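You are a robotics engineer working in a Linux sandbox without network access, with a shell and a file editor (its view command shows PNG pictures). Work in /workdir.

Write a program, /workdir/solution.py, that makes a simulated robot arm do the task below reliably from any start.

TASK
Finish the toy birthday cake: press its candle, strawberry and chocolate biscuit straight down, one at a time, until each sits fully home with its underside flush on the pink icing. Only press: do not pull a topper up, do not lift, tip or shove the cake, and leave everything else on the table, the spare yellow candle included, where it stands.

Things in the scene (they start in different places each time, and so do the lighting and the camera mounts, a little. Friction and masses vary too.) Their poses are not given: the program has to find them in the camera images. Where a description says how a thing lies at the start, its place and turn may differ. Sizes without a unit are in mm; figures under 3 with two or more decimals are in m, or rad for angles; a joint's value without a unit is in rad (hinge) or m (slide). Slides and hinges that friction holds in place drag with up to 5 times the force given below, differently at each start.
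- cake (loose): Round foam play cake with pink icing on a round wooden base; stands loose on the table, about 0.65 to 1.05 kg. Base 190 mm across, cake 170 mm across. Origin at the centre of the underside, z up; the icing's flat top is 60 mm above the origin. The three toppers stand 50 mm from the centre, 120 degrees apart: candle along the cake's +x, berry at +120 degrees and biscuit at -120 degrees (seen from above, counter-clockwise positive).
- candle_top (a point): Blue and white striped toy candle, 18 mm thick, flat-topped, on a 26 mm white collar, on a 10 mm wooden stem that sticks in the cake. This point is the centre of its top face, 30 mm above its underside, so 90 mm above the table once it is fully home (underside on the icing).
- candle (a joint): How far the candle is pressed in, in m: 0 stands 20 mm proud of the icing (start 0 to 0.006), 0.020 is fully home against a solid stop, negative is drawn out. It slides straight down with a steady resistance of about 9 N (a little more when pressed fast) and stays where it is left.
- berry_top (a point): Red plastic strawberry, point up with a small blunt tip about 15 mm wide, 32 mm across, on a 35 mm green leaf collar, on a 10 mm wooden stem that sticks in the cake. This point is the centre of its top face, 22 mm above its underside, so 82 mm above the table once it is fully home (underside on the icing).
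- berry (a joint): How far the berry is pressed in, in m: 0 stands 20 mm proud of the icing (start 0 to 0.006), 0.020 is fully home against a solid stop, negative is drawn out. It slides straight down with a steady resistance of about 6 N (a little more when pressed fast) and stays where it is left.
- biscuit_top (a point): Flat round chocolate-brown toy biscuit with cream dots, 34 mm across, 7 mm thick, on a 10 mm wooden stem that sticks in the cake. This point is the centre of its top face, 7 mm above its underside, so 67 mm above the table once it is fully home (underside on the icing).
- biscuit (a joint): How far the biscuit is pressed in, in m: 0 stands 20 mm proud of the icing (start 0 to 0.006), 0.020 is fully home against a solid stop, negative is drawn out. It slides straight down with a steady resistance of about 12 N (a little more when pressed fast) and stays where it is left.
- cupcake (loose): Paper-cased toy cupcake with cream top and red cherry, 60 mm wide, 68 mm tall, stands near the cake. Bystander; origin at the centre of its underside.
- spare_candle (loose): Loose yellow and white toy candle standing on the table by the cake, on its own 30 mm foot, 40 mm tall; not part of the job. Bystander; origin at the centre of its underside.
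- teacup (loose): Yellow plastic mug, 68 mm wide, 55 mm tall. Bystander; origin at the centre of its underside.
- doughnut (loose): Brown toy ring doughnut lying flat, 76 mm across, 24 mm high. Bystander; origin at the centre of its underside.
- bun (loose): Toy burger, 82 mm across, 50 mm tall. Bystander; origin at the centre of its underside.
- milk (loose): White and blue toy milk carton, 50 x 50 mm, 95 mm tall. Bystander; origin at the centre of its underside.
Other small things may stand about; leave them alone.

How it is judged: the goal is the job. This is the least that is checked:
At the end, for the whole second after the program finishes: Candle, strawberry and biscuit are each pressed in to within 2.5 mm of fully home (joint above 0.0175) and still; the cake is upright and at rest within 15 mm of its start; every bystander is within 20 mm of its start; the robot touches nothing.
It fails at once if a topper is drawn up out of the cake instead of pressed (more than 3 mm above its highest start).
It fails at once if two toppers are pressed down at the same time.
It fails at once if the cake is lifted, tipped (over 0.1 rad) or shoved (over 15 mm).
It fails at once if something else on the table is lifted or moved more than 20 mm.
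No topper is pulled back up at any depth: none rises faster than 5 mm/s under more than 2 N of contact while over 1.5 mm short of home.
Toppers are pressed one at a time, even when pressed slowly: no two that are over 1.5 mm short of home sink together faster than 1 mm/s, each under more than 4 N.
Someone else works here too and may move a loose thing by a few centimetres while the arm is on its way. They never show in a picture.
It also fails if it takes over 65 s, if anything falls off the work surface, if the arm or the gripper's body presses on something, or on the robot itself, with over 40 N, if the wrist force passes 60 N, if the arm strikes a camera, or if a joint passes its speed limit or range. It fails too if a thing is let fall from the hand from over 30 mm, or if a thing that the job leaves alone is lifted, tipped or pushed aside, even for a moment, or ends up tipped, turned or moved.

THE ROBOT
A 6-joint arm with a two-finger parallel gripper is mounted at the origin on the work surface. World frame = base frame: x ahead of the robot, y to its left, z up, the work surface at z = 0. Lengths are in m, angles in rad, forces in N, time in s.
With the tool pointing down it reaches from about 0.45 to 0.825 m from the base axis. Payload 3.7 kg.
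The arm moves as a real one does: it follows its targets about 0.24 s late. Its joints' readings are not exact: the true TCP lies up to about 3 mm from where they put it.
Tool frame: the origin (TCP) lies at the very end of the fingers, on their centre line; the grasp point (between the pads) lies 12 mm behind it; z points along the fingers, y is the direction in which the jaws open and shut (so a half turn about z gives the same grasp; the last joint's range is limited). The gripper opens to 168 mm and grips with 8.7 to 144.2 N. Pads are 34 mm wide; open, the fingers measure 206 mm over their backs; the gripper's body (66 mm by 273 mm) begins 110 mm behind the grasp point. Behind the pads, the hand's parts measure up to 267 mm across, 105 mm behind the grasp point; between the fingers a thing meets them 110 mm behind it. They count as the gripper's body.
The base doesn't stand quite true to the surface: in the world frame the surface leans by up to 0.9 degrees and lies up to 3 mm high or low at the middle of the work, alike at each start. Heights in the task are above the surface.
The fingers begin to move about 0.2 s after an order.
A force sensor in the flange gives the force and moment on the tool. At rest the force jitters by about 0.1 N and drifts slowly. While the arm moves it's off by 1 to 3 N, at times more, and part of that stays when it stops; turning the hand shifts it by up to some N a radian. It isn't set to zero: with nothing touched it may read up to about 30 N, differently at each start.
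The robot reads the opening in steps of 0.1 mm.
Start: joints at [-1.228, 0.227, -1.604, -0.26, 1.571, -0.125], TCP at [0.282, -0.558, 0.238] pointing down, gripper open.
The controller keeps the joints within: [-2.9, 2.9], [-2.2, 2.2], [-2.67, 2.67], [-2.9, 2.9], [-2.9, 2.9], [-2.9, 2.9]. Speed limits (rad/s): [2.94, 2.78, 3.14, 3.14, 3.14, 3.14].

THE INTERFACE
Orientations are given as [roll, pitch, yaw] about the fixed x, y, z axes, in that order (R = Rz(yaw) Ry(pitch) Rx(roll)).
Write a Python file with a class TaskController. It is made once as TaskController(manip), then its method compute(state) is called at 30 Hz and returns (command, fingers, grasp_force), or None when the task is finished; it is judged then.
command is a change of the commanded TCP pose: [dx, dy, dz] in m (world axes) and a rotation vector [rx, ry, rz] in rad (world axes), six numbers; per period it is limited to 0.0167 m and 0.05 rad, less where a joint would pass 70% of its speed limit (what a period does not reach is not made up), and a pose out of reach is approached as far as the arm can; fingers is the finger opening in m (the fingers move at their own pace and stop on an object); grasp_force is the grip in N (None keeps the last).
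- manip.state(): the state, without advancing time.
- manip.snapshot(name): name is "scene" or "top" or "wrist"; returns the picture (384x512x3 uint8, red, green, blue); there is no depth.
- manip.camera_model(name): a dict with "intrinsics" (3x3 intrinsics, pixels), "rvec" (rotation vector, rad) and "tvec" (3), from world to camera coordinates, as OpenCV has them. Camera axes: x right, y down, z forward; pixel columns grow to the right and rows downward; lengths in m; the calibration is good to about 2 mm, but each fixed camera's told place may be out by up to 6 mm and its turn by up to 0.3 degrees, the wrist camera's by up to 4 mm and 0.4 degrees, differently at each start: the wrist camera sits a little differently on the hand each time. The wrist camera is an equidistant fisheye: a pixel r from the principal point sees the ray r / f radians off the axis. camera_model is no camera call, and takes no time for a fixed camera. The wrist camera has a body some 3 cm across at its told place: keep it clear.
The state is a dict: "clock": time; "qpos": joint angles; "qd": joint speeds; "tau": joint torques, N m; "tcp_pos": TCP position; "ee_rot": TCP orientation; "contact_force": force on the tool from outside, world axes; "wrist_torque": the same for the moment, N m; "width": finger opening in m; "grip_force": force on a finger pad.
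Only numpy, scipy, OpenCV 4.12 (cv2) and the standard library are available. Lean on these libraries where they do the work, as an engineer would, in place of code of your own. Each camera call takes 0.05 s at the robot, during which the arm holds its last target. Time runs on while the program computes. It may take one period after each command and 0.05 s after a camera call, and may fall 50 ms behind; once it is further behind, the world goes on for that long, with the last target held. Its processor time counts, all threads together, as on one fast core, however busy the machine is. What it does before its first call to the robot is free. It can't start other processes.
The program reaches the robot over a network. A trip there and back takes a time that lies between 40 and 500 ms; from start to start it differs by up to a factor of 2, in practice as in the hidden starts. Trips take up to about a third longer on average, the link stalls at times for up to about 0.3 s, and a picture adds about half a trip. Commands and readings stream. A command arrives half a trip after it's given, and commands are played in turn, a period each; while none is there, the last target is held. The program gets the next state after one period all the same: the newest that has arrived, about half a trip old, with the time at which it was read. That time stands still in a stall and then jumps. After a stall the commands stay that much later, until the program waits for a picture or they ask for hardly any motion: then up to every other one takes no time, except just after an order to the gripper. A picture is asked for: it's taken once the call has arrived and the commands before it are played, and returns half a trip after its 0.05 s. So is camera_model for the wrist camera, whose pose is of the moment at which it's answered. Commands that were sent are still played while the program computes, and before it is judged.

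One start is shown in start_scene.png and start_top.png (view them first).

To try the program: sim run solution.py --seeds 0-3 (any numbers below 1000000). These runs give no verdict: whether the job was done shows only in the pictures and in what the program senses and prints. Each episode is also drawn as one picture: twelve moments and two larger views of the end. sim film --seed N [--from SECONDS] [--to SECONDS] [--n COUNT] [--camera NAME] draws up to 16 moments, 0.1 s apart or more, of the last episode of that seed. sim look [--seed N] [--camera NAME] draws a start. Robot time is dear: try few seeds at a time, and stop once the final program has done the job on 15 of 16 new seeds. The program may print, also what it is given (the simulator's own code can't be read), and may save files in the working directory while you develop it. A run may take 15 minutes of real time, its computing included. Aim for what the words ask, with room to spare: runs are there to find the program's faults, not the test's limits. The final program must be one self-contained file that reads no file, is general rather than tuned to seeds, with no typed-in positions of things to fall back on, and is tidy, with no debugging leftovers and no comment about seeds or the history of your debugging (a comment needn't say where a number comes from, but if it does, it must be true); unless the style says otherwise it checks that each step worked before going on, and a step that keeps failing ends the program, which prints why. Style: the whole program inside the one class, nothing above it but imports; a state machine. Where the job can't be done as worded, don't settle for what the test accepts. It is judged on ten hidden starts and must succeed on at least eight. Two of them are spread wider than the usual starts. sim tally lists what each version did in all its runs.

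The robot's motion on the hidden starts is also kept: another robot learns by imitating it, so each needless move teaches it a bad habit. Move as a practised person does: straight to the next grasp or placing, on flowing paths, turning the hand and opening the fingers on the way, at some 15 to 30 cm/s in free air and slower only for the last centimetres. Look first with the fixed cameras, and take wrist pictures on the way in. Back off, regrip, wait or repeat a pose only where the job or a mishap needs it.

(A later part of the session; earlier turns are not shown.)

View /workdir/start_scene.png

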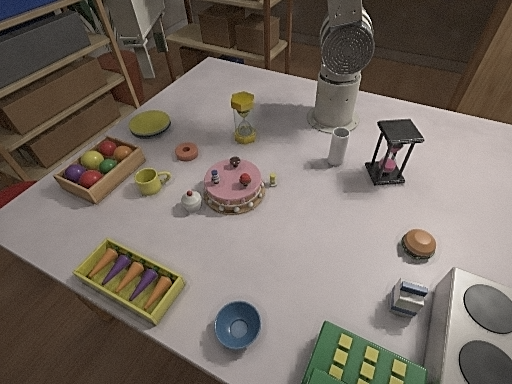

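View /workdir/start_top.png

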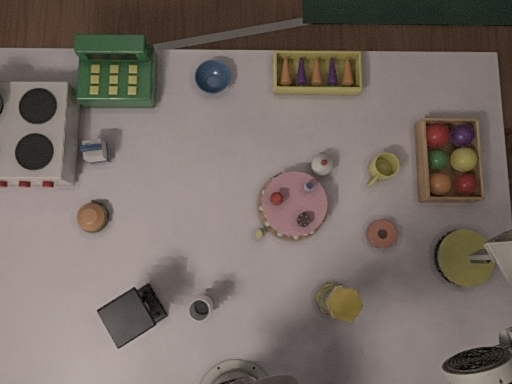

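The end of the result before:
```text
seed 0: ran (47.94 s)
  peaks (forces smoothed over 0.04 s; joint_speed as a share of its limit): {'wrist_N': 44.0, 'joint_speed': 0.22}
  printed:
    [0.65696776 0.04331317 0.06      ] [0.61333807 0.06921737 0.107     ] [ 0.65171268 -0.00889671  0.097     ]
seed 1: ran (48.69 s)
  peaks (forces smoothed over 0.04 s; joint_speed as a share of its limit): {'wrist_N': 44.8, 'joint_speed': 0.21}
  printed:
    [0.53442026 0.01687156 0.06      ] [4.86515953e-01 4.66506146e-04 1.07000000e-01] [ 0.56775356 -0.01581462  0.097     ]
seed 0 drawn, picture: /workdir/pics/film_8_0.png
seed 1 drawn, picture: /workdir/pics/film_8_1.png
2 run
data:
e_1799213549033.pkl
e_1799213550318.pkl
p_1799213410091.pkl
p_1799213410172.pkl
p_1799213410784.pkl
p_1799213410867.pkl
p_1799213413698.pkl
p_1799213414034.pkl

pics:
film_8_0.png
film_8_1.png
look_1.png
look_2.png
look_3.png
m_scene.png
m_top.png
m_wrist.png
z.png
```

```bash
cd /workdir; python3 -c "import matplotlib; print(matplotlib.__version__)"; cat > v.py <<'E'
import pickle,glob,cv2,numpy as np
for j,f in enumerate(sorted(glob.glob('data/e_*'))):
    log,pics=pickle.load(open(f,'rb'))
    w=[p[2][...,::-1] for p in pics if p[0]=='wrist'][1:]
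    w=[cv2.resize(i[40:320,100:420],None,fx=1.5,fy=1.5) for i in w]
    w+= [w[0]*0]*(12-len(w))
    cv2.imwrite(f'pics/w{j}.png',np.vstack([np.hstack(w[i:i+4]) for i in (0,4,8)]))
    for n in ('candle','berry','biscuit'):
        L=[l for l in log if l[0]==n];f0=L[0][2]['contact_force'];print(n)
        for l in L[:-25:7]: print('%.2f cmd %.1f z %.1f'%(l[2]['clock'],l[1][2]*1e3,l[2]['tcp_pos'][2]*1e3),np.round((l[2]['tcp_pos']-l[1])[:2]*1e3,1),np.round(l[2]['contact_force']-f0,1),l[2]['width'])
E
python3 v.py
```

View /workdir/pics/w0.png

View /workdir/pics/film_8_0.png

```text
candle
10.33 cmd 119.6 z 120.6 [ 0.2 -0.4] [0. 0. 0.] 0.000411
11.43 cmd 116.8 z 120.5 [ 0.2 -0.4] [-0.1  0.3  0.2] 0.000411
11.70 cmd 114.0 z 119.7 [ 0.2 -0.4] [-0.1 -0.   0. ] 0.000411
11.93 cmd 111.2 z 117.1 [ 0.1 -0.4] [ 0.3  0.1 -0.1] 0.000411
12.17 cmd 108.4 z 114.6 [ 0.2 -0.4] [-0.1  0.1 -0.5] 0.000411
12.40 cmd 105.6 z 111.9 [ 0.1 -0.4] [-0.8  0.5 -0.1] 0.000411
12.60 cmd 102.8 z 109.5 [ 0.1 -0.4] [0.3 0.6 0. ] 0.000411
12.85 cmd 100.0 z 107.0 [ 0.6 -0.4] [-5.9  1.  11.6] 0.000411
13.04 cmd 97.5 z 105.6 [ 1.2 -0.3] [-5.4  0.4 12.2] 0.000411
13.32 cmd 96.5 z 102.1 [ 1.1 -0.3] [-5.8  0.5 11.9] 0.000411
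13.56 cmd 95.6 z 99.7 [ 1.2 -0.3] [-5.3  1.5 11.8] 0.000411
13.75 cmd 94.7 z 98.7 [ 1.2 -0.3] [-5.1  1.4 11.7] 0.000411
14.00 cmd 93.7 z 97.7 [ 1.2 -0.3] [-5.2  2.  12. ] 0.000411
14.27 cmd 92.8 z 96.7 [ 1.2 -0.2] [-5.6  1.1 11.9] 0.000411
14.46 cmd 91.9 z 95.9 [ 1.2 -0.2] [-5.1  1.  11.8] 0.000411
14.71 cmd 90.9 z 94.9 [ 1.2 -0.2] [-5.1  1.3 11.5] 0.000411
14.96 cmd 90.0 z 93.9 [ 1.2 -0.2] [-5.   1.6 11.7] 0.000411
15.18 cmd 89.1 z 93.0 [ 1.2 -0.2] [-5.3  1.6 11.9] 0.000411
15.43 cmd 88.1 z 92.1 [ 1.2 -0.2] [-4.9  1.3 11.8] 0.000411
15.66 cmd 87.2 z 91.1 [ 1.2 -0.2] [-4.8  1.5 12.1] 0.000411
15.89 cmd 86.3 z 91.0 [ 1.8 -0.2] [-7.8  1.7 19.4] 0.000411
16.12 cmd 85.3 z 90.9 [ 2.5 -0.1] [-8.8  1.6 24.5] 0.000411
16.37 cmd 85.3 z 90.8 [ 3.2 -0. ] [-11.7   1.6  32.1] 0.000411
16.61 cmd 85.3 z 90.7 [ 3.8 -0. ] [-12.6   2.1  36.8] 0.000411
16.82 cmd 85.3 z 90.7 [ 4. -0.] [-12.9   2.1  37.4] 0.000411
17.93 cmd 88.5 z 90.7 [ 4. -0.] [-13.1   1.9  37.6] 0.000411
berry
23.42 cmd 111.6 z 112.8 [ 0.2 -0.4] [0. 0. 0.] 0.000411
24.77 cmd 108.8 z 112.5 [ 0.2 -0.4] [ 0.  -0.1  0.1] 0.000411
24.99 cmd 106.0 z 111.8 [ 0.2 -0.4] [ 0.1 -0.5  0. ] 0.000411
25.24 cmd 103.2 z 109.3 [ 0.1 -0.4] [ 0.2 -0.4  0.1] 0.000411
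25.48 cmd 100.4 z 106.7 [ 0.1 -0.4] [0.4 0.1 0.1] 0.000411
25.70 cmd 97.6 z 104.1 [ 0.1 -0.4] [ 0.  -0.3  0.7] 0.000411
25.78 cmd 94.8 z 103.1 [ 0.1 -0.4] [0.2 0.3 0.7] 0.000411
26.18 cmd 92.0 z 99.6 [ 0.6 -0.4] [-4.   0.3  8.4] 0.000411
26.40 cmd 89.5 z 98.7 [ 1.2 -0.5] [-5.4  0.3 12.2] 0.000411
26.58 cmd 88.5 z 96.6 [ 1.3 -0.5] [-5.2  0.3 12.2] 0.000411
26.86 cmd 87.6 z 93.3 [ 1.3 -0.5] [-5.   0.3 12.1] 0.000411
26.92 cmd 86.7 z 92.6 [ 1.2 -0.5] [-4.4  0.5 11.9] 0.000411
27.34 cmd 85.7 z 90.3 [ 1.3 -0.5] [-3.9  1.  11.7] 0.000411
27.57 cmd 84.8 z 89.4 [ 1.3 -0.5] [-4.2  1.1 12.1] 0.000411
27.80 cmd 83.9 z 88.5 [ 1.3 -0.5] [-4.5  0.8 12. ] 0.000411
28.02 cmd 82.9 z 87.6 [ 1.3 -0.5] [-4.6  1.1 11.9] 0.000411
28.27 cmd 82.0 z 86.6 [ 1.3 -0.4] [-4.6  0.9 11.9] 0.000411
28.42 cmd 81.1 z 86.0 [ 1.3 -0.5] [-4.5  1.1 12.3] 0.000411
28.74 cmd 80.1 z 84.7 [ 1.3 -0.4] [-4.1  1.3 12. ] 0.000411
28.93 cmd 79.2 z 84.1 [ 1.3 -0.4] [-4.   1.1 12. ] 0.000411
29.18 cmd 78.3 z 83.2 [ 1.3 -0.4] [-4.2  0.7 12.1] 0.000411
29.44 cmd 77.3 z 82.1 [ 1.3 -0.4] [-4.2  1.  11.7] 0.000411
29.67 cmd 76.4 z 81.9 [ 1.8 -0.5] [-6.7  0.9 17.4] 0.000411
29.90 cmd 75.5 z 81.8 [ 2.4 -0.6] [-8.7  1.5 23.8] 0.000411
30.14 cmd 75.2 z 81.7 [ 3.1 -0.7] [-10.2   1.4  30.4] 0.000411
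30.35 cmd 75.2 z 81.6 [ 3.7 -0.7] [-11.4   1.6  34.9] 0.000411
30.58 cmd 75.2 z 81.6 [ 4.4 -0.8] [-13.    1.3  40.5] 0.000411
31.78 cmd 76.2 z 81.6 [ 4.6 -0.8] [-13.4   1.6  41.8] 0.000411
biscuit
37.45 cmd 96.6 z 97.7 [ 0.2 -0.5] [0. 0. 0.] 0.000411
38.58 cmd 93.8 z 97.5 [ 0.1 -0.4] [ 0.1 -0.2  0.4] 0.000411
38.81 cmd 91.0 z 97.0 [ 0.3 -0.4] [-0.  -0.1  0.2] 0.000411
39.06 cmd 88.2 z 94.1 [ 0.1 -0.4] [-0.3  0.7  0.1] 0.000411
39.30 cmd 85.4 z 92.5 [ 0.2 -0.4] [-0.4  0.5  0.2] 0.000411
39.52 cmd 82.6 z 89.9 [ 0.1 -0.4] [-0.6  0.7 -0. ] 0.000411
39.73 cmd 79.8 z 88.2 [ 0.7 -0.4] [-4.7 -0.2 10.8] 0.000411
40.01 cmd 77.0 z 85.8 [ 1.2 -0.4] [-5.3  0.2 11.9] 0.000411
40.23 cmd 74.5 z 83.2 [ 1.3 -0.4] [-5.4  0.4 12.1] 0.000411
40.46 cmd 73.5 z 80.4 [ 1.3 -0.3] [-5.2  1.2 12.4] 0.000411
40.69 cmd 72.6 z 77.7 [ 1.3 -0.3] [-4.6  0.4 12.6] 0.000411
40.92 cmd 71.7 z 76.2 [ 1.3 -0.3] [-5.   1.  12.2] 0.000411
41.17 cmd 70.7 z 75.1 [ 1.3 -0.3] [-4.8  0.9 11.8] 0.000411
41.38 cmd 69.8 z 74.3 [ 1.3 -0.3] [-4.5  0.6 11.8] 0.000411
41.62 cmd 68.9 z 73.3 [ 1.3 -0.3] [-4.7  0.9 11.7] 0.000411
41.87 cmd 67.9 z 72.3 [ 1.3 -0.3] [-4.8  0.9 12.1] 0.000411
42.09 cmd 67.0 z 71.4 [ 1.3 -0.3] [-4.4  0.6 11.5] 0.000411
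42.31 cmd 66.1 z 70.6 [ 1.3 -0.3] [-4.4  0.6 11.7] 0.000411
42.56 cmd 65.1 z 69.6 [ 1.3 -0.3] [-4.7  0.8 12.1] 0.000411
42.80 cmd 64.2 z 69.0 [ 1.6 -0.3] [-6.6 -0.1 16.4] 0.000411
43.01 cmd 63.3 z 68.9 [ 2.1 -0.3] [-8.6 -0.3 21.4] 0.000411
43.27 cmd 62.6 z 68.9 [ 2.9 -0.3] [-10.   -0.4  27.7] 0.000411
43.47 cmd 62.6 z 68.9 [ 3.5 -0.3] [-11.3  -0.1  31.7] 0.000411
43.72 cmd 62.6 z 68.8 [ 4.1 -0.3] [-13.2  -0.4  36.8] 0.000411
43.88 cmd 62.6 z 68.9 [ 4.2 -0.3] [-13.   -0.3  37.3] 0.000411
candle
10.64 cmd 119.6 z 120.7 [ 0.2 -0.4] [0. 0. 0.] 0.000411
11.89 cmd 116.8 z 120.5 [ 0.1 -0.4] [ 0.4  0.  -0. ] 0.000411
12.18 cmd 114.0 z 119.8 [ 0.2 -0.4] [-0.2  0.   0. ] 0.000411
12.39 cmd 111.2 z 117.4 [ 0.  -0.4] [-0.2 -0.2 -0.1] 0.000411
12.62 cmd 108.4 z 115.3 [ 0.2 -0.4] [-0.4  0.5  0.5] 0.000411
12.85 cmd 105.6 z 112.6 [ 0.1 -0.4] [-0.1  0.4  0.2] 0.000411
13.08 cmd 102.8 z 109.8 [ 0.1 -0.4] [-0.4  0.3  0.2] 0.000411
13.33 cmd 100.0 z 106.8 [ 0.1 -0.4] [-0.   0.3  0.2] 0.000411
13.57 cmd 97.5 z 104.9 [ 1.  -0.7] [-6.2  0.5 12.2] 0.000411
13.81 cmd 96.5 z 102.1 [ 1.  -0.7] [-5.4  1.  11.7] 0.000411
13.97 cmd 95.6 z 100.2 [ 1.  -0.7] [-5.2  1.4 12.1] 0.000411
14.26 cmd 94.7 z 98.4 [ 1.  -0.7] [-5.3  1.5 12.2] 0.000411
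14.50 cmd 93.7 z 97.3 [ 1.  -0.7] [-5.8  2.1 11.6] 0.000411
14.75 cmd 92.8 z 96.3 [ 1.  -0.6] [-5.2  1.9 11.9] 0.000411
14.93 cmd 91.9 z 95.6 [ 1.1 -0.6] [-5.7  2.5 12.1] 0.000411
15.19 cmd 90.9 z 94.6 [ 1.  -0.6] [-5.5  1.9 11.9] 0.000411
15.44 cmd 90.0 z 93.6 [ 1.  -0.6] [-5.   2.2 12.2] 0.000411
15.68 cmd 89.1 z 92.6 [ 1.1 -0.6] [-5.3  2.5 11.6] 0.000411
15.88 cmd 88.1 z 91.9 [ 1.  -0.6] [-5.6  2.5 11.7] 0.000411
16.13 cmd 87.2 z 90.9 [ 1.1 -0.6] [-5.8  2.4 11.9] 0.000411
16.38 cmd 86.3 z 89.9 [ 1.  -0.6] [-5.4  2.3 12.3] 0.000411
16.61 cmd 85.3 z 89.5 [ 1.6 -0.8] [-8.8  1.1 20. ] 0.000411
16.82 cmd 84.7 z 89.4 [ 2.3 -1. ] [-11.    1.   26.8] 0.000411
17.04 cmd 84.7 z 89.3 [ 3.  -1.3] [-12.9   1.   33.9] 0.000411
17.28 cmd 84.7 z 89.3 [ 3.8 -1.5] [-14.3   1.6  40.5] 0.000411
17.52 cmd 84.7 z 89.2 [ 3.9 -1.6] [-14.5   1.5  40.9] 0.000411
berry
24.18 cmd 111.6 z 112.8 [ 0.2 -0.5] [0. 0. 0.] 0.000411
25.45 cmd 108.8 z 112.5 [ 0.1 -0.5] [ 0.2  0.  -0. ] 0.000411
25.66 cmd 106.0 z 112.2 [ 0.2 -0.4] [ 0.1  0.  -0. ] 0.000411
25.90 cmd 103.2 z 110.0 [ 0.1 -0.4] [ 0.1  0.5 -0. ] 0.000411
26.16 cmd 100.4 z 107.1 [ 0.1 -0.4] [-0.2 -0.1 -0.3] 0.000411
26.38 cmd 97.6 z 104.5 [ 0.1 -0.4] [ 0.2  0.1 -0.1] 0.000411
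26.61 cmd 94.8 z 101.8 [ 0.1 -0.4] [ 0.2  0.1 -0.3] 0.000411
26.80 cmd 92.0 z 100.5 [ 1.  -0.6] [-5.6  0.9 12.5] 0.000411
27.10 cmd 89.5 z 97.2 [ 1.1 -0.6] [-4.7  1.6 12. ] 0.000411
27.34 cmd 88.5 z 94.8 [ 1.2 -0.6] [-4.9  2.3 12. ] 0.000411
27.57 cmd 87.6 z 92.3 [ 1.1 -0.6] [-4.9  1.9 11.9] 0.000411
27.77 cmd 86.7 z 90.9 [ 1.2 -0.6] [-4.7  2.2 12.2] 0.000411
28.03 cmd 85.7 z 89.8 [ 1.2 -0.5] [-4.3  2.5 12.1] 0.000411
28.23 cmd 84.8 z 89.0 [ 1.2 -0.5] [-4.   2.4 11.8] 0.000411
28.43 cmd 83.9 z 88.2 [ 1.2 -0.5] [-4.5  2.1 11.7] 0.000411
28.72 cmd 82.9 z 87.0 [ 1.2 -0.5] [-4.4  2.6 11.8] 0.000411
28.96 cmd 82.0 z 86.1 [ 1.2 -0.5] [-4.1  2.3 11.6] 0.000411
29.20 cmd 81.1 z 85.1 [ 1.2 -0.5] [-4.1  2.7 11.8] 0.000411
29.38 cmd 80.1 z 84.4 [ 1.2 -0.5] [-4.4  2.6 12. ] 0.000411
29.64 cmd 79.2 z 83.4 [ 1.2 -0.5] [-4.2  2.7 12. ] 0.000411
29.90 cmd 78.3 z 82.3 [ 1.2 -0.5] [-4.2  2.8 11.7] 0.000411
30.13 cmd 77.3 z 81.5 [ 1.3 -0.5] [-7.5  3.3 16.4] 0.000411
30.34 cmd 76.4 z 81.4 [ 1.9 -0.7] [-8.1  2.5 20.6] 0.000411
30.60 cmd 75.7 z 81.3 [ 2.7 -0.8] [-9.6  2.9 27.6] 0.000411
30.83 cmd 75.7 z 81.1 [ 3.5 -0.9] [-11.4   2.9  34.2] 0.000411
31.07 cmd 75.7 z 81.0 [ 4.1 -1. ] [-13.    3.4  39.5] 0.000411
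31.29 cmd 75.7 z 81.0 [ 4.3 -1.1] [-13.5   3.1  40.3] 0.000411
biscuit
37.98 cmd 96.6 z 97.7 [ 0.2 -0.4] [0. 0. 0.] 0.000411
39.15 cmd 93.8 z 97.5 [ 0.1 -0.5] [ 0.2 -0.1  0.2] 0.000411
39.43 cmd 91.0 z 97.5 [ 0.2 -0.5] [ 0.3 -0.   0.4] 0.000411
39.65 cmd 88.2 z 95.6 [ 0.1 -0.5] [ 0.4 -0.   0.3] 0.000411
39.85 cmd 85.4 z 93.2 [ 0.1 -0.5] [-0.4 -0.3 -0. ] 0.000411
40.11 cmd 82.6 z 90.2 [ 0.1 -0.5] [-0.2 -0.3  0.2] 0.000411
40.37 cmd 79.8 z 87.1 [ 0.1 -0.5] [-0.3 -0.3  0.2] 0.000411
40.59 cmd 77.0 z 84.4 [ 0.1 -0.5] [ 0.2 -0.3  0.2] 0.000411
40.82 cmd 74.5 z 82.8 [ 1.  -0.5] [-5.8 -0.3 12.5] 0.000411
41.06 cmd 73.5 z 79.9 [ 1.  -0.4] [-5.3  0.3 12.5] 0.000411
41.30 cmd 72.6 z 77.1 [ 1.1 -0.4] [-4.8  0.5 12.8] 0.000411
41.46 cmd 71.7 z 76.0 [ 1.1 -0.4] [-5.4  0.1 13.1] 0.000411
41.70 cmd 70.7 z 74.9 [ 1.1 -0.4] [-5.5  0.4 12.5] 0.000411
41.98 cmd 69.8 z 73.8 [ 1.1 -0.4] [-5.   0.4 12.7] 0.000411
42.23 cmd 68.9 z 72.8 [ 1.1 -0.4] [-5.3  0.3 12.6] 0.000411
42.47 cmd 67.9 z 71.8 [ 1.1 -0.4] [-5.1  0.6 12.3] 0.000411
42.67 cmd 67.0 z 71.0 [ 1.1 -0.4] [-5.1  0.8 12.2] 0.000411
42.94 cmd 66.1 z 69.9 [ 1.1 -0.4] [-5.3  0.6 12. ] 0.000411
43.14 cmd 65.1 z 69.1 [ 1.1 -0.4] [-5.3  0.7 12.3] 0.000411
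43.39 cmd 64.2 z 68.1 [ 1.1 -0.3] [-4.9  0.6 12.2] 0.000411
43.62 cmd 63.3 z 67.7 [ 1.6 -0.4] [-8.  -0.1 19.5] 0.000411
43.87 cmd 62.5 z 67.7 [ 2.5 -0.4] [-9.9 -0.3 27.4] 0.000411
44.05 cmd 62.5 z 67.6 [ 3.1 -0.4] [-11.9  -0.1  33.4] 0.000411
44.27 cmd 62.5 z 67.6 [ 3.9 -0.5] [-13.8   0.1  39.8] 0.000411
44.57 cmd 62.5 z 67.5 [ 4.3 -0.5] [-14.    0.2  42.5] 0.000411
45.80 cmd 69.0 z 67.5 [ 4.3 -0.5] [-14.3   0.1  42.2] 0.000411
Traceback (most recent call last):
  File "<string>", line 1, in <module>
    import matplotlib; print(matplotlib.__version__)
    ^^^^^^^^^^^^^^^^^
ModuleNotFoundError: No module named 'matplotlib'
```

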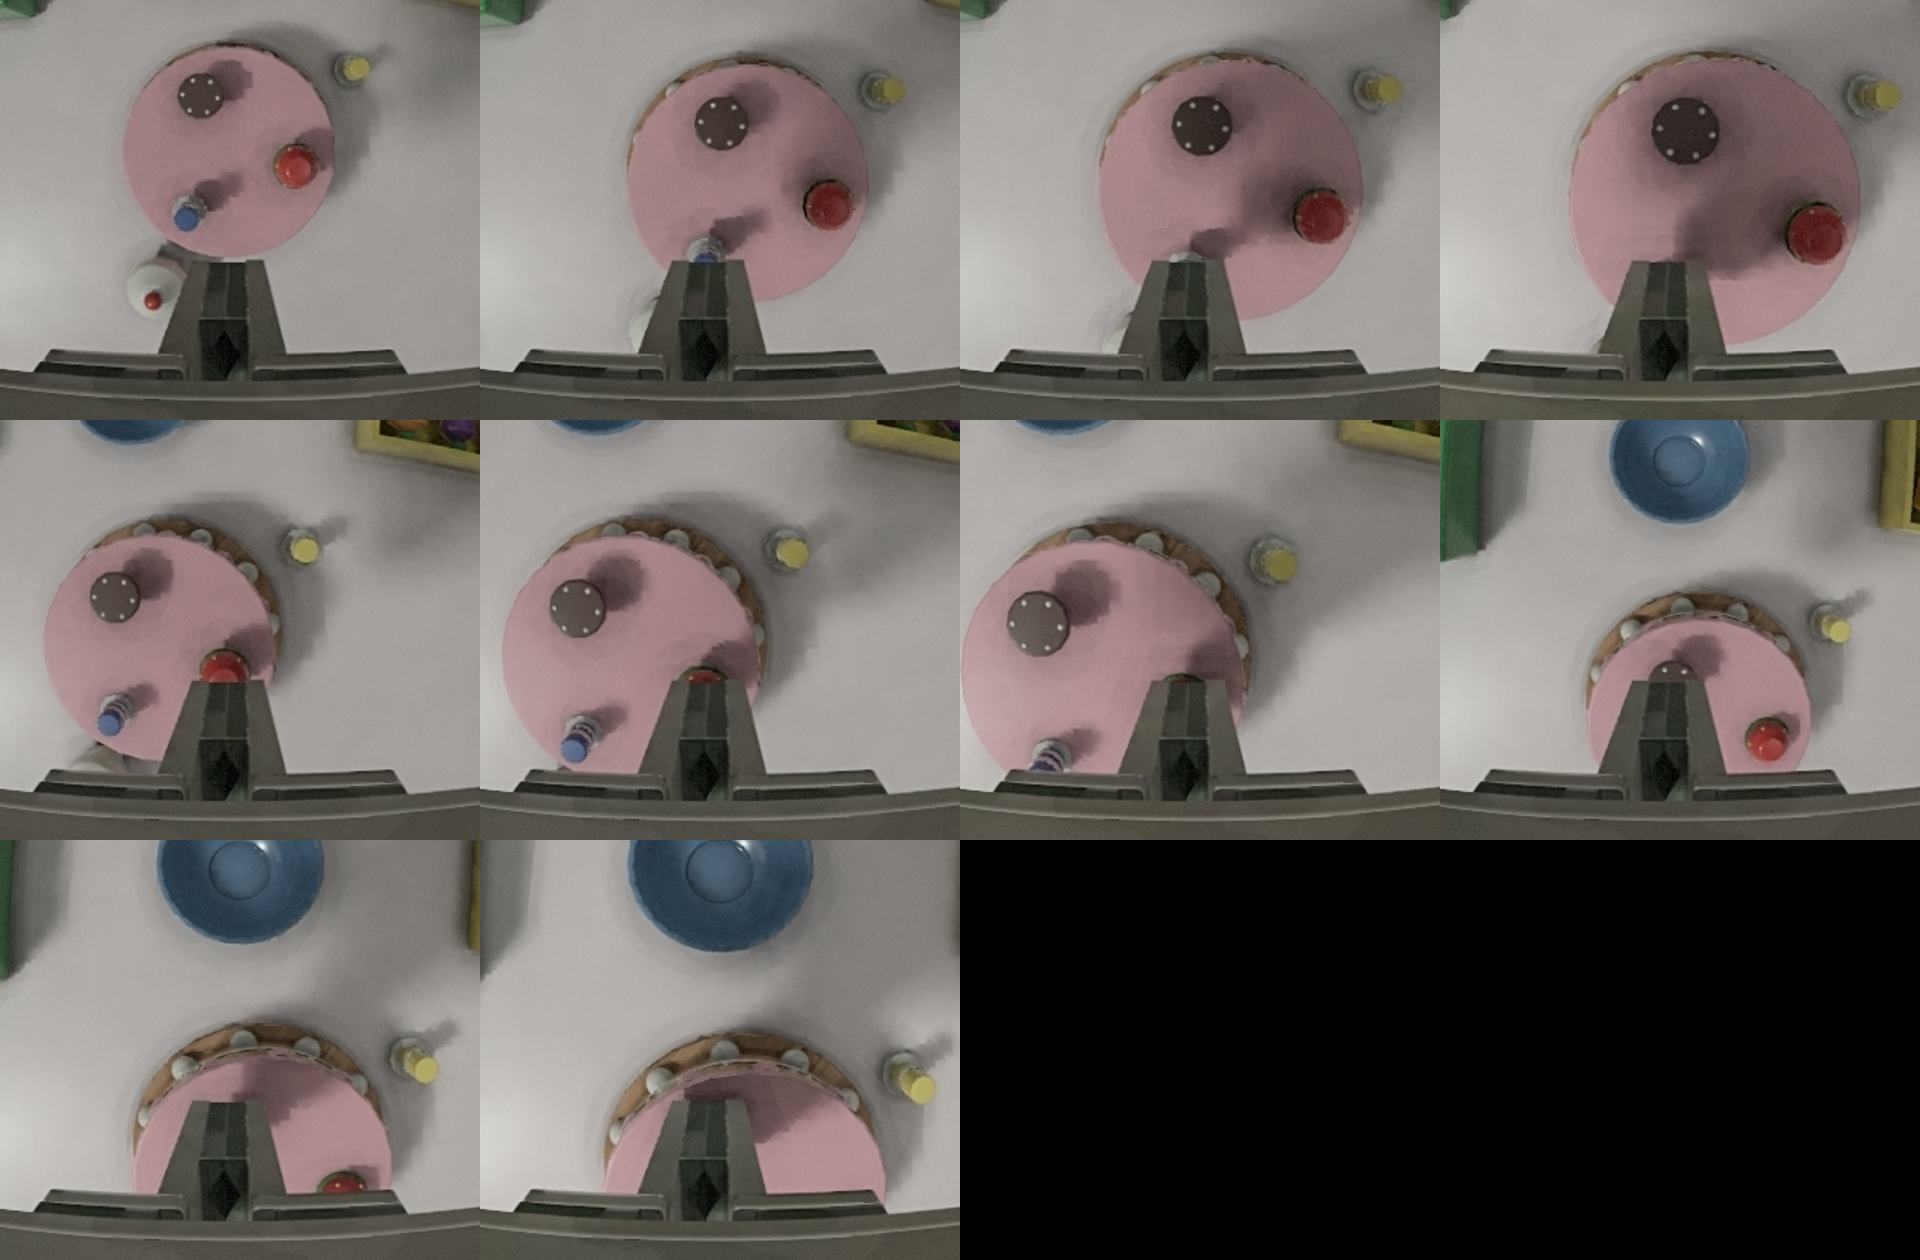

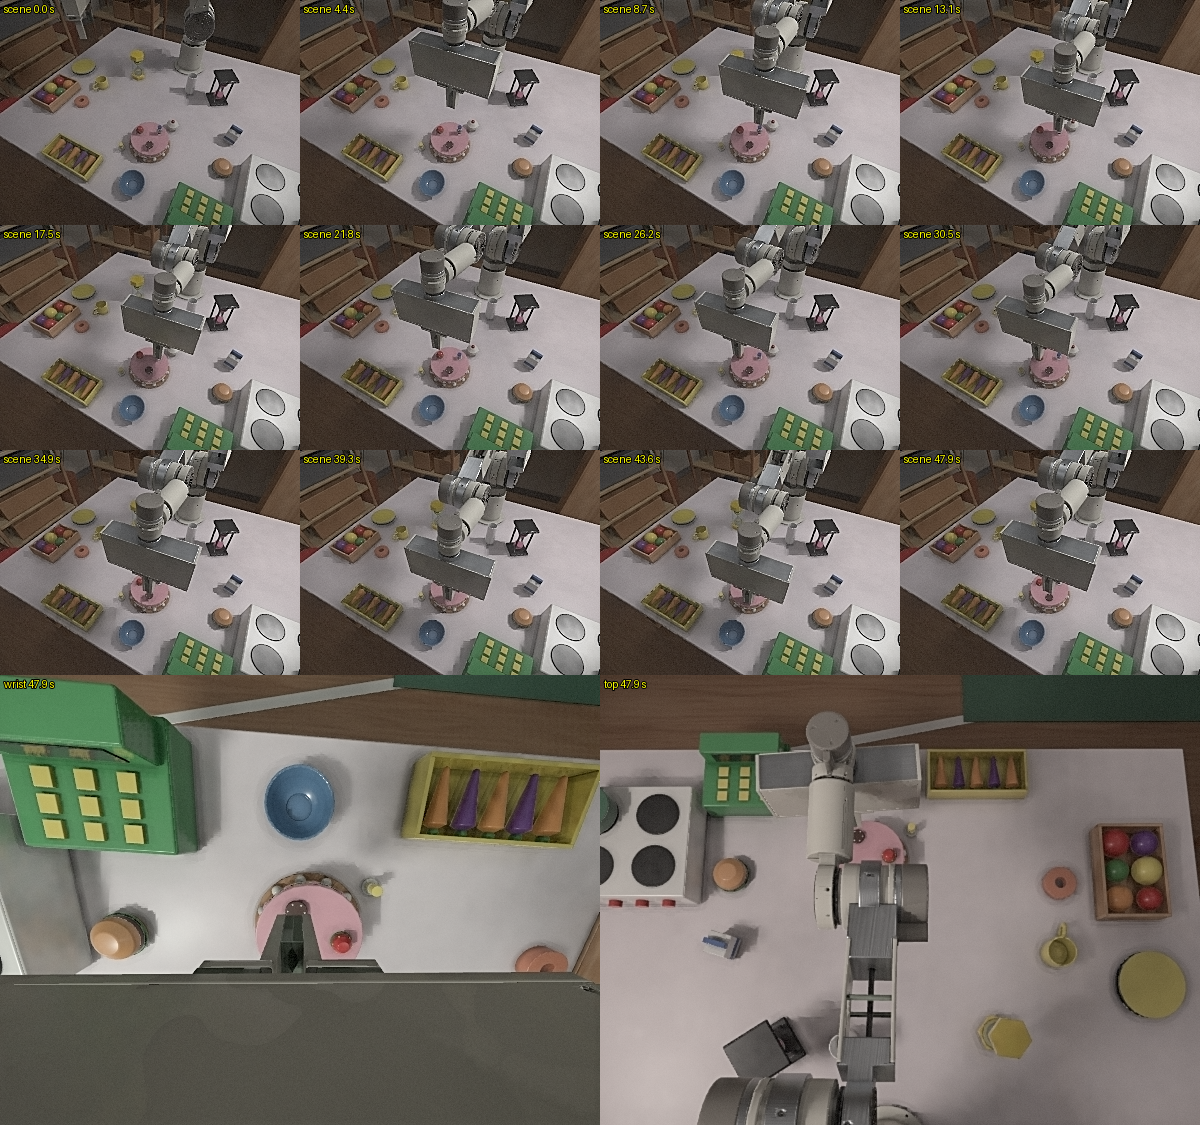

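```bash
cd /workdir; cat > v2.py <<'E'
import pickle,glob,cv2,numpy as np
rows=[]
for j,f in enumerate(sorted(glob.glob('data/e_*'))):
    log,pics=pickle.load(open(f,'rb'))
    w=[p for p in pics if p[0]=='scene']
    c=[(265,243),(270,208)][j]
    crop=lambda i:cv2.resize(i[c[1]-50:c[1]+50,c[0]-50:c[0]+50,::-1],None,fx=3.8,fy=3.8,interpolation=cv2.INTER_CUBIC)
    rows.append(np.hstack([crop(w[i][2]) for i in (0,3,6,8,9)]))
    for p in w:
        g=lambda i:(lambda a:(a[...,0]-a[...,1])/a.sum(2))(cv2.GaussianBlur(i.astype('f4'),(0,0),1))
        a=g(w[0][2])[c[1]+10:c[1]+42,c[0]-42:c[0]+42];b=g(p[2])[c[1]+10:c[1]+42,c[0]-42:c[0]+42]
        print(p[1],cv2.findTransformECC(a,b,np.eye(2,3,dtype='f4'),cv2.MOTION_TRANSLATION)[1][:,2], p[4]['ee_rot'].round(4),p[4]['wrist_torque'].round(2))
    for l in log[:130:5]: print(round(l[2]['clock'],2),l[1].round(3),l[2]['tcp_pos'].round(3),round(l[2]['width'],3),l[2]['contact_force'].round(1))
cv2.imwrite('pics/z.png',np.vstack(rows))
E
python3 v2.py
```

View /workdir/pics/z.png

```text
start [-1.6110638e-09 -1.8159453e-08] [-3.1415e+00  1.2000e-03 -1.1030e+00] [ 0.49 -0.03  0.13]
candlehover [ 0.00784343 -0.04001681] [3.1416e+00 1.0000e-04 6.5800e-02] [0.17 0.12 0.04]
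candlenear [ 0.0135561  -0.05585914] [-3.1416  0.      0.0658] [0.17 0.13 0.04]
candledown [-0.7052541   0.63833296] [ 3.1412 -0.011   0.0663] [0.83 3.9  0.1 ]
berryhover [-0.0714903   0.10626175] [3.1414 0.     0.0658] [0.18 0.13 0.04]
berrynear [-0.06659351  0.06041389] [-3.1416  0.      0.0658] [0.16 0.14 0.04]
berrydown [-0.23662964  0.9139261 ] [ 3.1396 -0.0125  0.0662] [0.88 4.05 0.19]
biscuithover [-0.13050014  0.29750142] [ 3.1415 -0.      0.0658] [0.16 0.14 0.04]
biscuitnear [-0.05953157  0.7892541 ] [-3.1415  0.      0.0658] [0.15 0.13 0.04]
biscuitdown [-0.9621182  3.9414797] [ 3.141  -0.0116  0.0657] [ 0.09  4.   -0.05]
0.0 [ 0.282 -0.557  0.238] [ 0.282 -0.557  0.238] 0.168 [  8.3  15.9 -26.6]
1.37 [ 0.286 -0.55   0.237] [ 0.282 -0.557  0.238] 0.168 [  8.1  16.1 -26.4]
1.54 [ 0.295 -0.533  0.236] [ 0.282 -0.557  0.238] 0.168 [  8.4  15.8 -26.8]
1.72 [ 0.308 -0.508  0.235] [ 0.283 -0.555  0.238] 0.157 [  7.8  15.5 -26.9]
1.85 [ 0.325 -0.475  0.233] [ 0.287 -0.547  0.237] 0.137 [  7.8  14.8 -27.1]
2.05 [ 0.345 -0.437  0.23 ] [ 0.3   -0.524  0.237] 0.106 [  8.5  16.2 -27.1]
2.18 [ 0.368 -0.394  0.228] [ 0.309 -0.508  0.236] 0.085 [  6.   14.9 -26.3]
2.38 [ 0.393 -0.347  0.225] [ 0.327 -0.473  0.233] 0.054 [  5.5  14.9 -27.5]
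2.55 [ 0.418 -0.299  0.222] [ 0.347 -0.436  0.231] 0.028 [  5.4  15.2 -26.7]
2.72 [ 0.445 -0.249  0.218] [ 0.37  -0.393  0.229] 0.004 [  4.7  16.9 -27.7]
2.87 [ 0.471 -0.2    0.215] [ 0.392 -0.352  0.226] 0.0 [  3.8  14.6 -26.4]
3.04 [ 0.496 -0.152  0.212] [ 0.419 -0.301  0.223] 0.0 [  2.6  15.5 -25.6]
3.22 [ 0.52  -0.107  0.209] [ 0.446 -0.25   0.22 ] 0.0 [  1.5  14.1 -25.9]
3.38 [ 0.542 -0.065  0.207] [ 0.471 -0.203  0.217] 0.0 [  0.8  14.1 -26.8]
3.54 [ 0.561 -0.029  0.204] [ 0.495 -0.155  0.214] 0.0 [  0.9  13.8 -28.1]
3.67 [0.577 0.001 0.202] [ 0.514 -0.119  0.211] 0.0 [ -1.   13.6 -26.9]
3.88 [0.588 0.023 0.201] [ 0.541 -0.067  0.208] 0.0 [  0.   13.  -26.9]
4.03 [0.595 0.036 0.2  ] [ 0.558 -0.034  0.206] 0.0 [ -2.   13.1 -26.2]
4.22 [0.597 0.039 0.2  ] [ 0.575 -0.     0.203] 0.0 [ -1.4  11.7 -26.5]
4.38 [0.597 0.039 0.2  ] [0.586 0.019 0.202] 0.0 [ -2.3  13.  -26.4]
4.54 [0.597 0.039 0.2  ] [0.594 0.032 0.201] 0.0 [ -1.7  12.7 -26.9]
4.72 [0.597 0.039 0.2  ] [0.596 0.037 0.201] 0.0 [ -2.3  11.6 -26.6]
4.88 [0.597 0.039 0.2  ] [0.597 0.038 0.201] 0.0 [ -2.6  11.1 -26.9]
5.05 [0.597 0.039 0.2  ] [0.597 0.038 0.201] 0.0 [ -2.7  11.2 -26.8]
5.21 [0.597 0.039 0.2  ] [0.597 0.039 0.201] 0.0 [ -2.7  11.  -26.8]
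5.9 [0.599 0.042 0.195] [0.597 0.039 0.201] 0.0 [ -2.6  11.1 -26.7]
start [ 1.0481814e-09 -8.7924079e-08] [-3.1415e+00  1.2000e-03 -1.1030e+00] [ 0.04  0.   -0.  ]
candlehover [ 0.04607837 -0.04042868] [-3.1416 -0.      0.0316] [ 0.01  0.07 -0.11]
candlenear [ 0.07483698 -0.06513676] [-3.1416  0.      0.0316] [ 0.    0.08 -0.1 ]
candledown [-0.25154108  0.73964447] [ 3.138  -0.0103  0.0316] [-0.17  3.84 -0.21]
berryhover [-0.25600883  0.19175087] [-3.1415 -0.      0.0315] [ 0.    0.09 -0.1 ]
berrynear [-0.30957872  0.19823547] [-3.1415 -0.      0.0315] [ 0.    0.08 -0.11]
berrydown [-0.92245936  1.0553502 ] [ 3.1393 -0.0115  0.0316] [ 0.46  3.44 -0.19]
biscuithover [-0.54103696  0.34198153] [-3.1414 -0.      0.0315] [ 0.    0.08 -0.11]
biscuitnear [-0.52753323  0.2363934 ] [3.1415 0.     0.0315] [ 0.    0.08 -0.11]
biscuitdown [-1.1856053  1.113398 ] [ 3.1405 -0.0113  0.0307] [-0.28  4.15 -0.55]
0.0 [ 0.282 -0.557  0.238] [ 0.282 -0.557  0.238] 0.168 [  2.3 -15.2  -6.9]
1.44 [ 0.284 -0.55   0.237] [ 0.282 -0.557  0.238] 0.168 [  2.3 -15.1  -6.7]
1.63 [ 0.29  -0.534  0.236] [ 0.282 -0.557  0.238] 0.168 [  2.3 -14.9  -6.7]
1.82 [ 0.298 -0.51   0.235] [ 0.282 -0.556  0.238] 0.162 [  1.7 -15.7  -6.8]
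1.98 [ 0.308 -0.478  0.233] [ 0.285 -0.548  0.237] 0.137 [  2.1 -16.   -6.5]
2.13 [ 0.321 -0.442  0.23 ] [ 0.29  -0.533  0.237] 0.114 [  1.5 -14.9  -7.1]
2.32 [ 0.335 -0.4    0.228] [ 0.299 -0.506  0.235] 0.085 [  3.2 -15.1  -6.4]
2.46 [ 0.35  -0.356  0.225] [ 0.308 -0.48   0.234] 0.063 [  2.6 -15.5  -7.1]
2.62 [ 0.365 -0.309  0.222] [ 0.321 -0.444  0.232] 0.037 [  3.3 -14.1  -5.9]
2.82 [ 0.381 -0.262  0.218] [ 0.337 -0.398  0.229] 0.007 [  3.3 -14.1  -6. ]
2.94 [ 0.397 -0.214  0.215] [ 0.347 -0.368  0.227] 0.001 [  3.2 -14.   -6.3]
3.08 [ 0.413 -0.168  0.212] [ 0.36  -0.33   0.224] 0.0 [  3.9 -13.4  -7.8]
3.32 [ 0.427 -0.125  0.209] [ 0.383 -0.265  0.221] 0.0 [  4.4 -12.   -7.1]
3.48 [ 0.441 -0.085  0.207] [ 0.398 -0.217  0.217] 0.0 [  5.5 -11.4  -7.4]
3.65 [ 0.452 -0.051  0.204] [ 0.413 -0.172  0.214] 0.0 [  4.9 -10.5  -7.9]
3.82 [ 0.462 -0.022  0.202] [ 0.428 -0.128  0.211] 0.0 [ 6.  -9.8 -7.3]
3.98 [ 0.469 -0.001  0.201] [ 0.44  -0.089  0.208] 0.0 [ 4.5 -8.8 -7.3]
4.15 [0.473 0.012 0.2  ] [ 0.451 -0.054  0.205] 0.0 [ 5.7 -8.7 -6.3]
4.32 [0.474 0.015 0.2  ] [ 0.46  -0.027  0.203] 0.0 [ 5.6 -8.8 -6.9]
4.47 [0.474 0.015 0.2  ] [ 0.466 -0.007  0.202] 0.0 [ 5.  -7.9 -7.1]
4.63 [0.474 0.015 0.2  ] [0.472 0.007 0.201] 0.0 [ 5.9 -7.7 -6.8]
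4.8 [0.474 0.015 0.2  ] [0.474 0.012 0.2  ] 0.0 [ 5.4 -7.7 -6.6]
4.98 [0.474 0.015 0.2  ] [0.474 0.014 0.201] 0.0 [ 4.7 -9.  -6.5]
5.14 [0.474 0.015 0.2  ] [0.475 0.014 0.201] 0.0 [ 5.2 -8.5 -6.3]
5.32 [0.474 0.015 0.2  ] [0.475 0.014 0.201] 0.0 [ 5.  -8.2 -6.1]
6.08 [0.476 0.013 0.195] [0.475 0.015 0.201] 0.0 [ 4.7 -8.3 -6.2]
```

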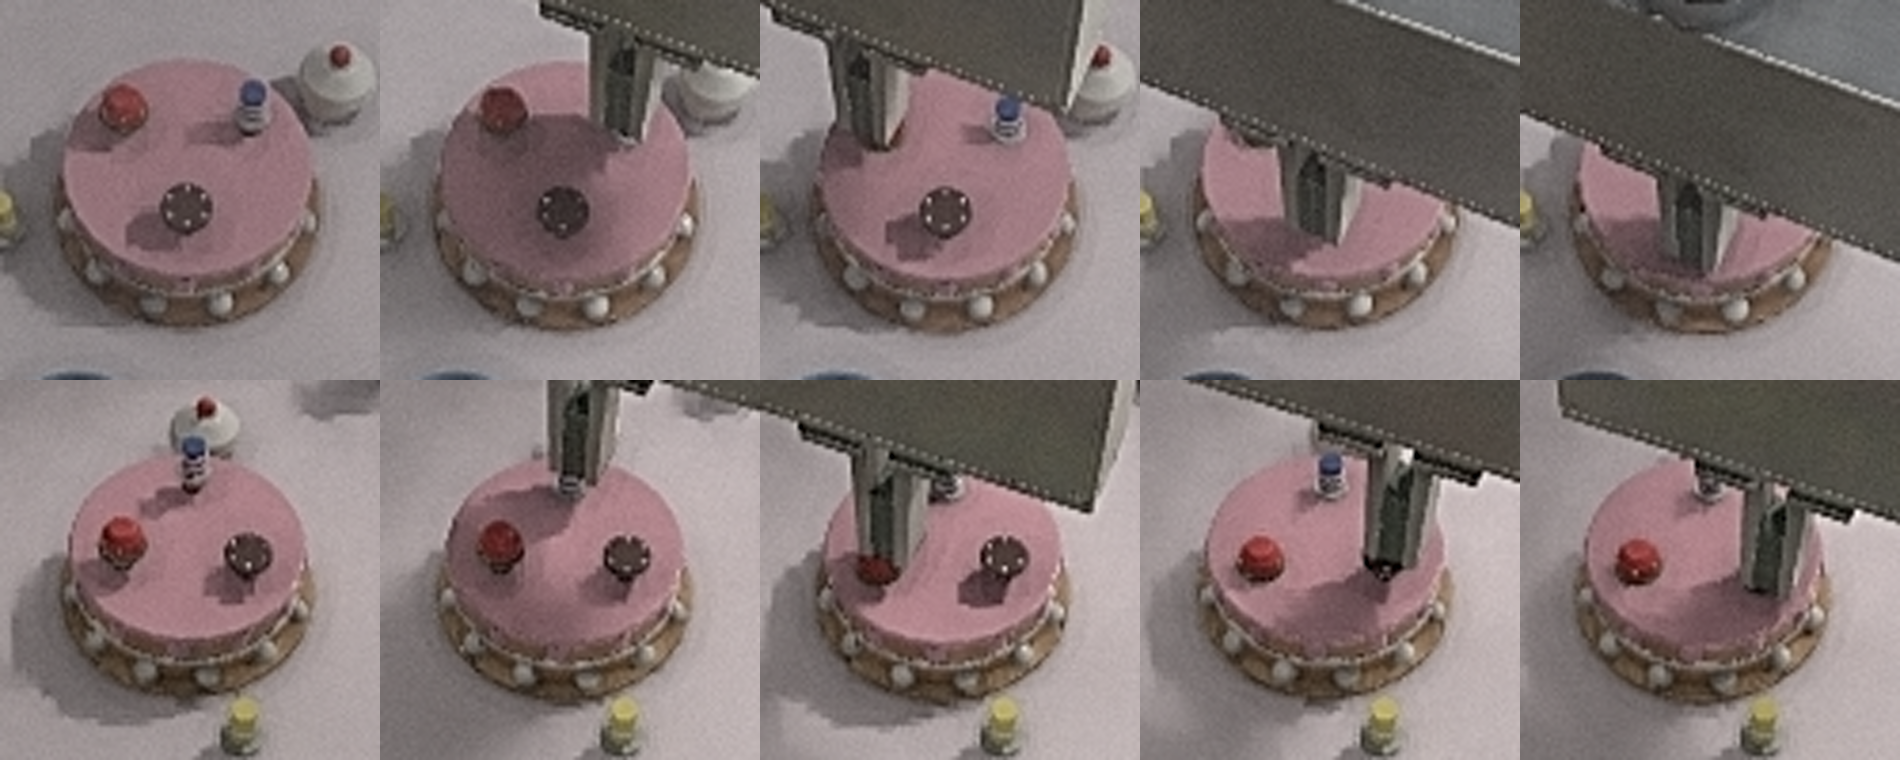

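```bash
cd /workdir; cat > v3.py <<'E'
import pickle,glob,cv2,numpy as np
rows=[]
for j,f in enumerate(sorted(glob.glob('data/e_*'))):
    log,pics=pickle.load(open(f,'rb'))
    w=[p for p in pics if p[0]=='wrist']
    for im in (w[2][2],[p for p in pics if p[0]=='top'][0][2]):
        f=np.log(cv2.GaussianBlur(im.astype('f4'),(0,0),0.8)+2)
        a=f[...,0]-f[...,1];b=f[...,2]-f[...,1];l=f[...,1]
        print(np.median(a[:270]),np.median(b[:270]))
        a=a-np.median(a[:270]);b=b-np.median(b[:270]);l=l-np.median(l[:270])
        cm=lambda x,lo,hi:cv2.applyColorMap(np.clip((x-lo)/(hi-lo)*255,0,255).astype('u1'),cv2.COLORMAP_JET)
        rows.append(np.hstack([im[:300,:,::-1],cm(a,-.1,.7)[:300],cm(b,-.2,.2)[:300],cm(l,-1.5,.5)[:300]]))
    if j==0:
      im=w[2][2];f=np.log(cv2.GaussianBlur(im.astype('f4'),(0,0),0.8)+2);f-=np.median(f[:270].reshape(-1,3),0)
      for n,(x,y) in dict(bis=(261,122),berry=(332,176),ice=(230,160),shadow=(282,112),candle=(251,212),fing=(253,230),fing2=(235,240)).items(): print(n,f[y,x,0]-f[y,x,1],f[y,x,2]-f[y,x,1],f[y,x,1])
cv2.imwrite('pics/z.png',np.vstack(rows))
E
python3 v3.py
```

View /workdir/pics/z.png

```text
0.02071762 -0.019797325
0.071525574 -0.02329588
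bis 0.10275388 -0.058845043 -0.95034146
berry 0.91198754 -0.027410269 -1.4205859
ice 0.13923359 0.052192688 -0.08669138
shadow 0.16566467 0.043740273 -0.6627517
candle -0.20519781 0.29424477 -0.6653986
fing -0.17164111 -0.16991973 -0.99829555
fing2 -0.07325363 -0.08285141 -0.7104044
0.024083138 -0.011842251
0.069077015 -0.033292055
```

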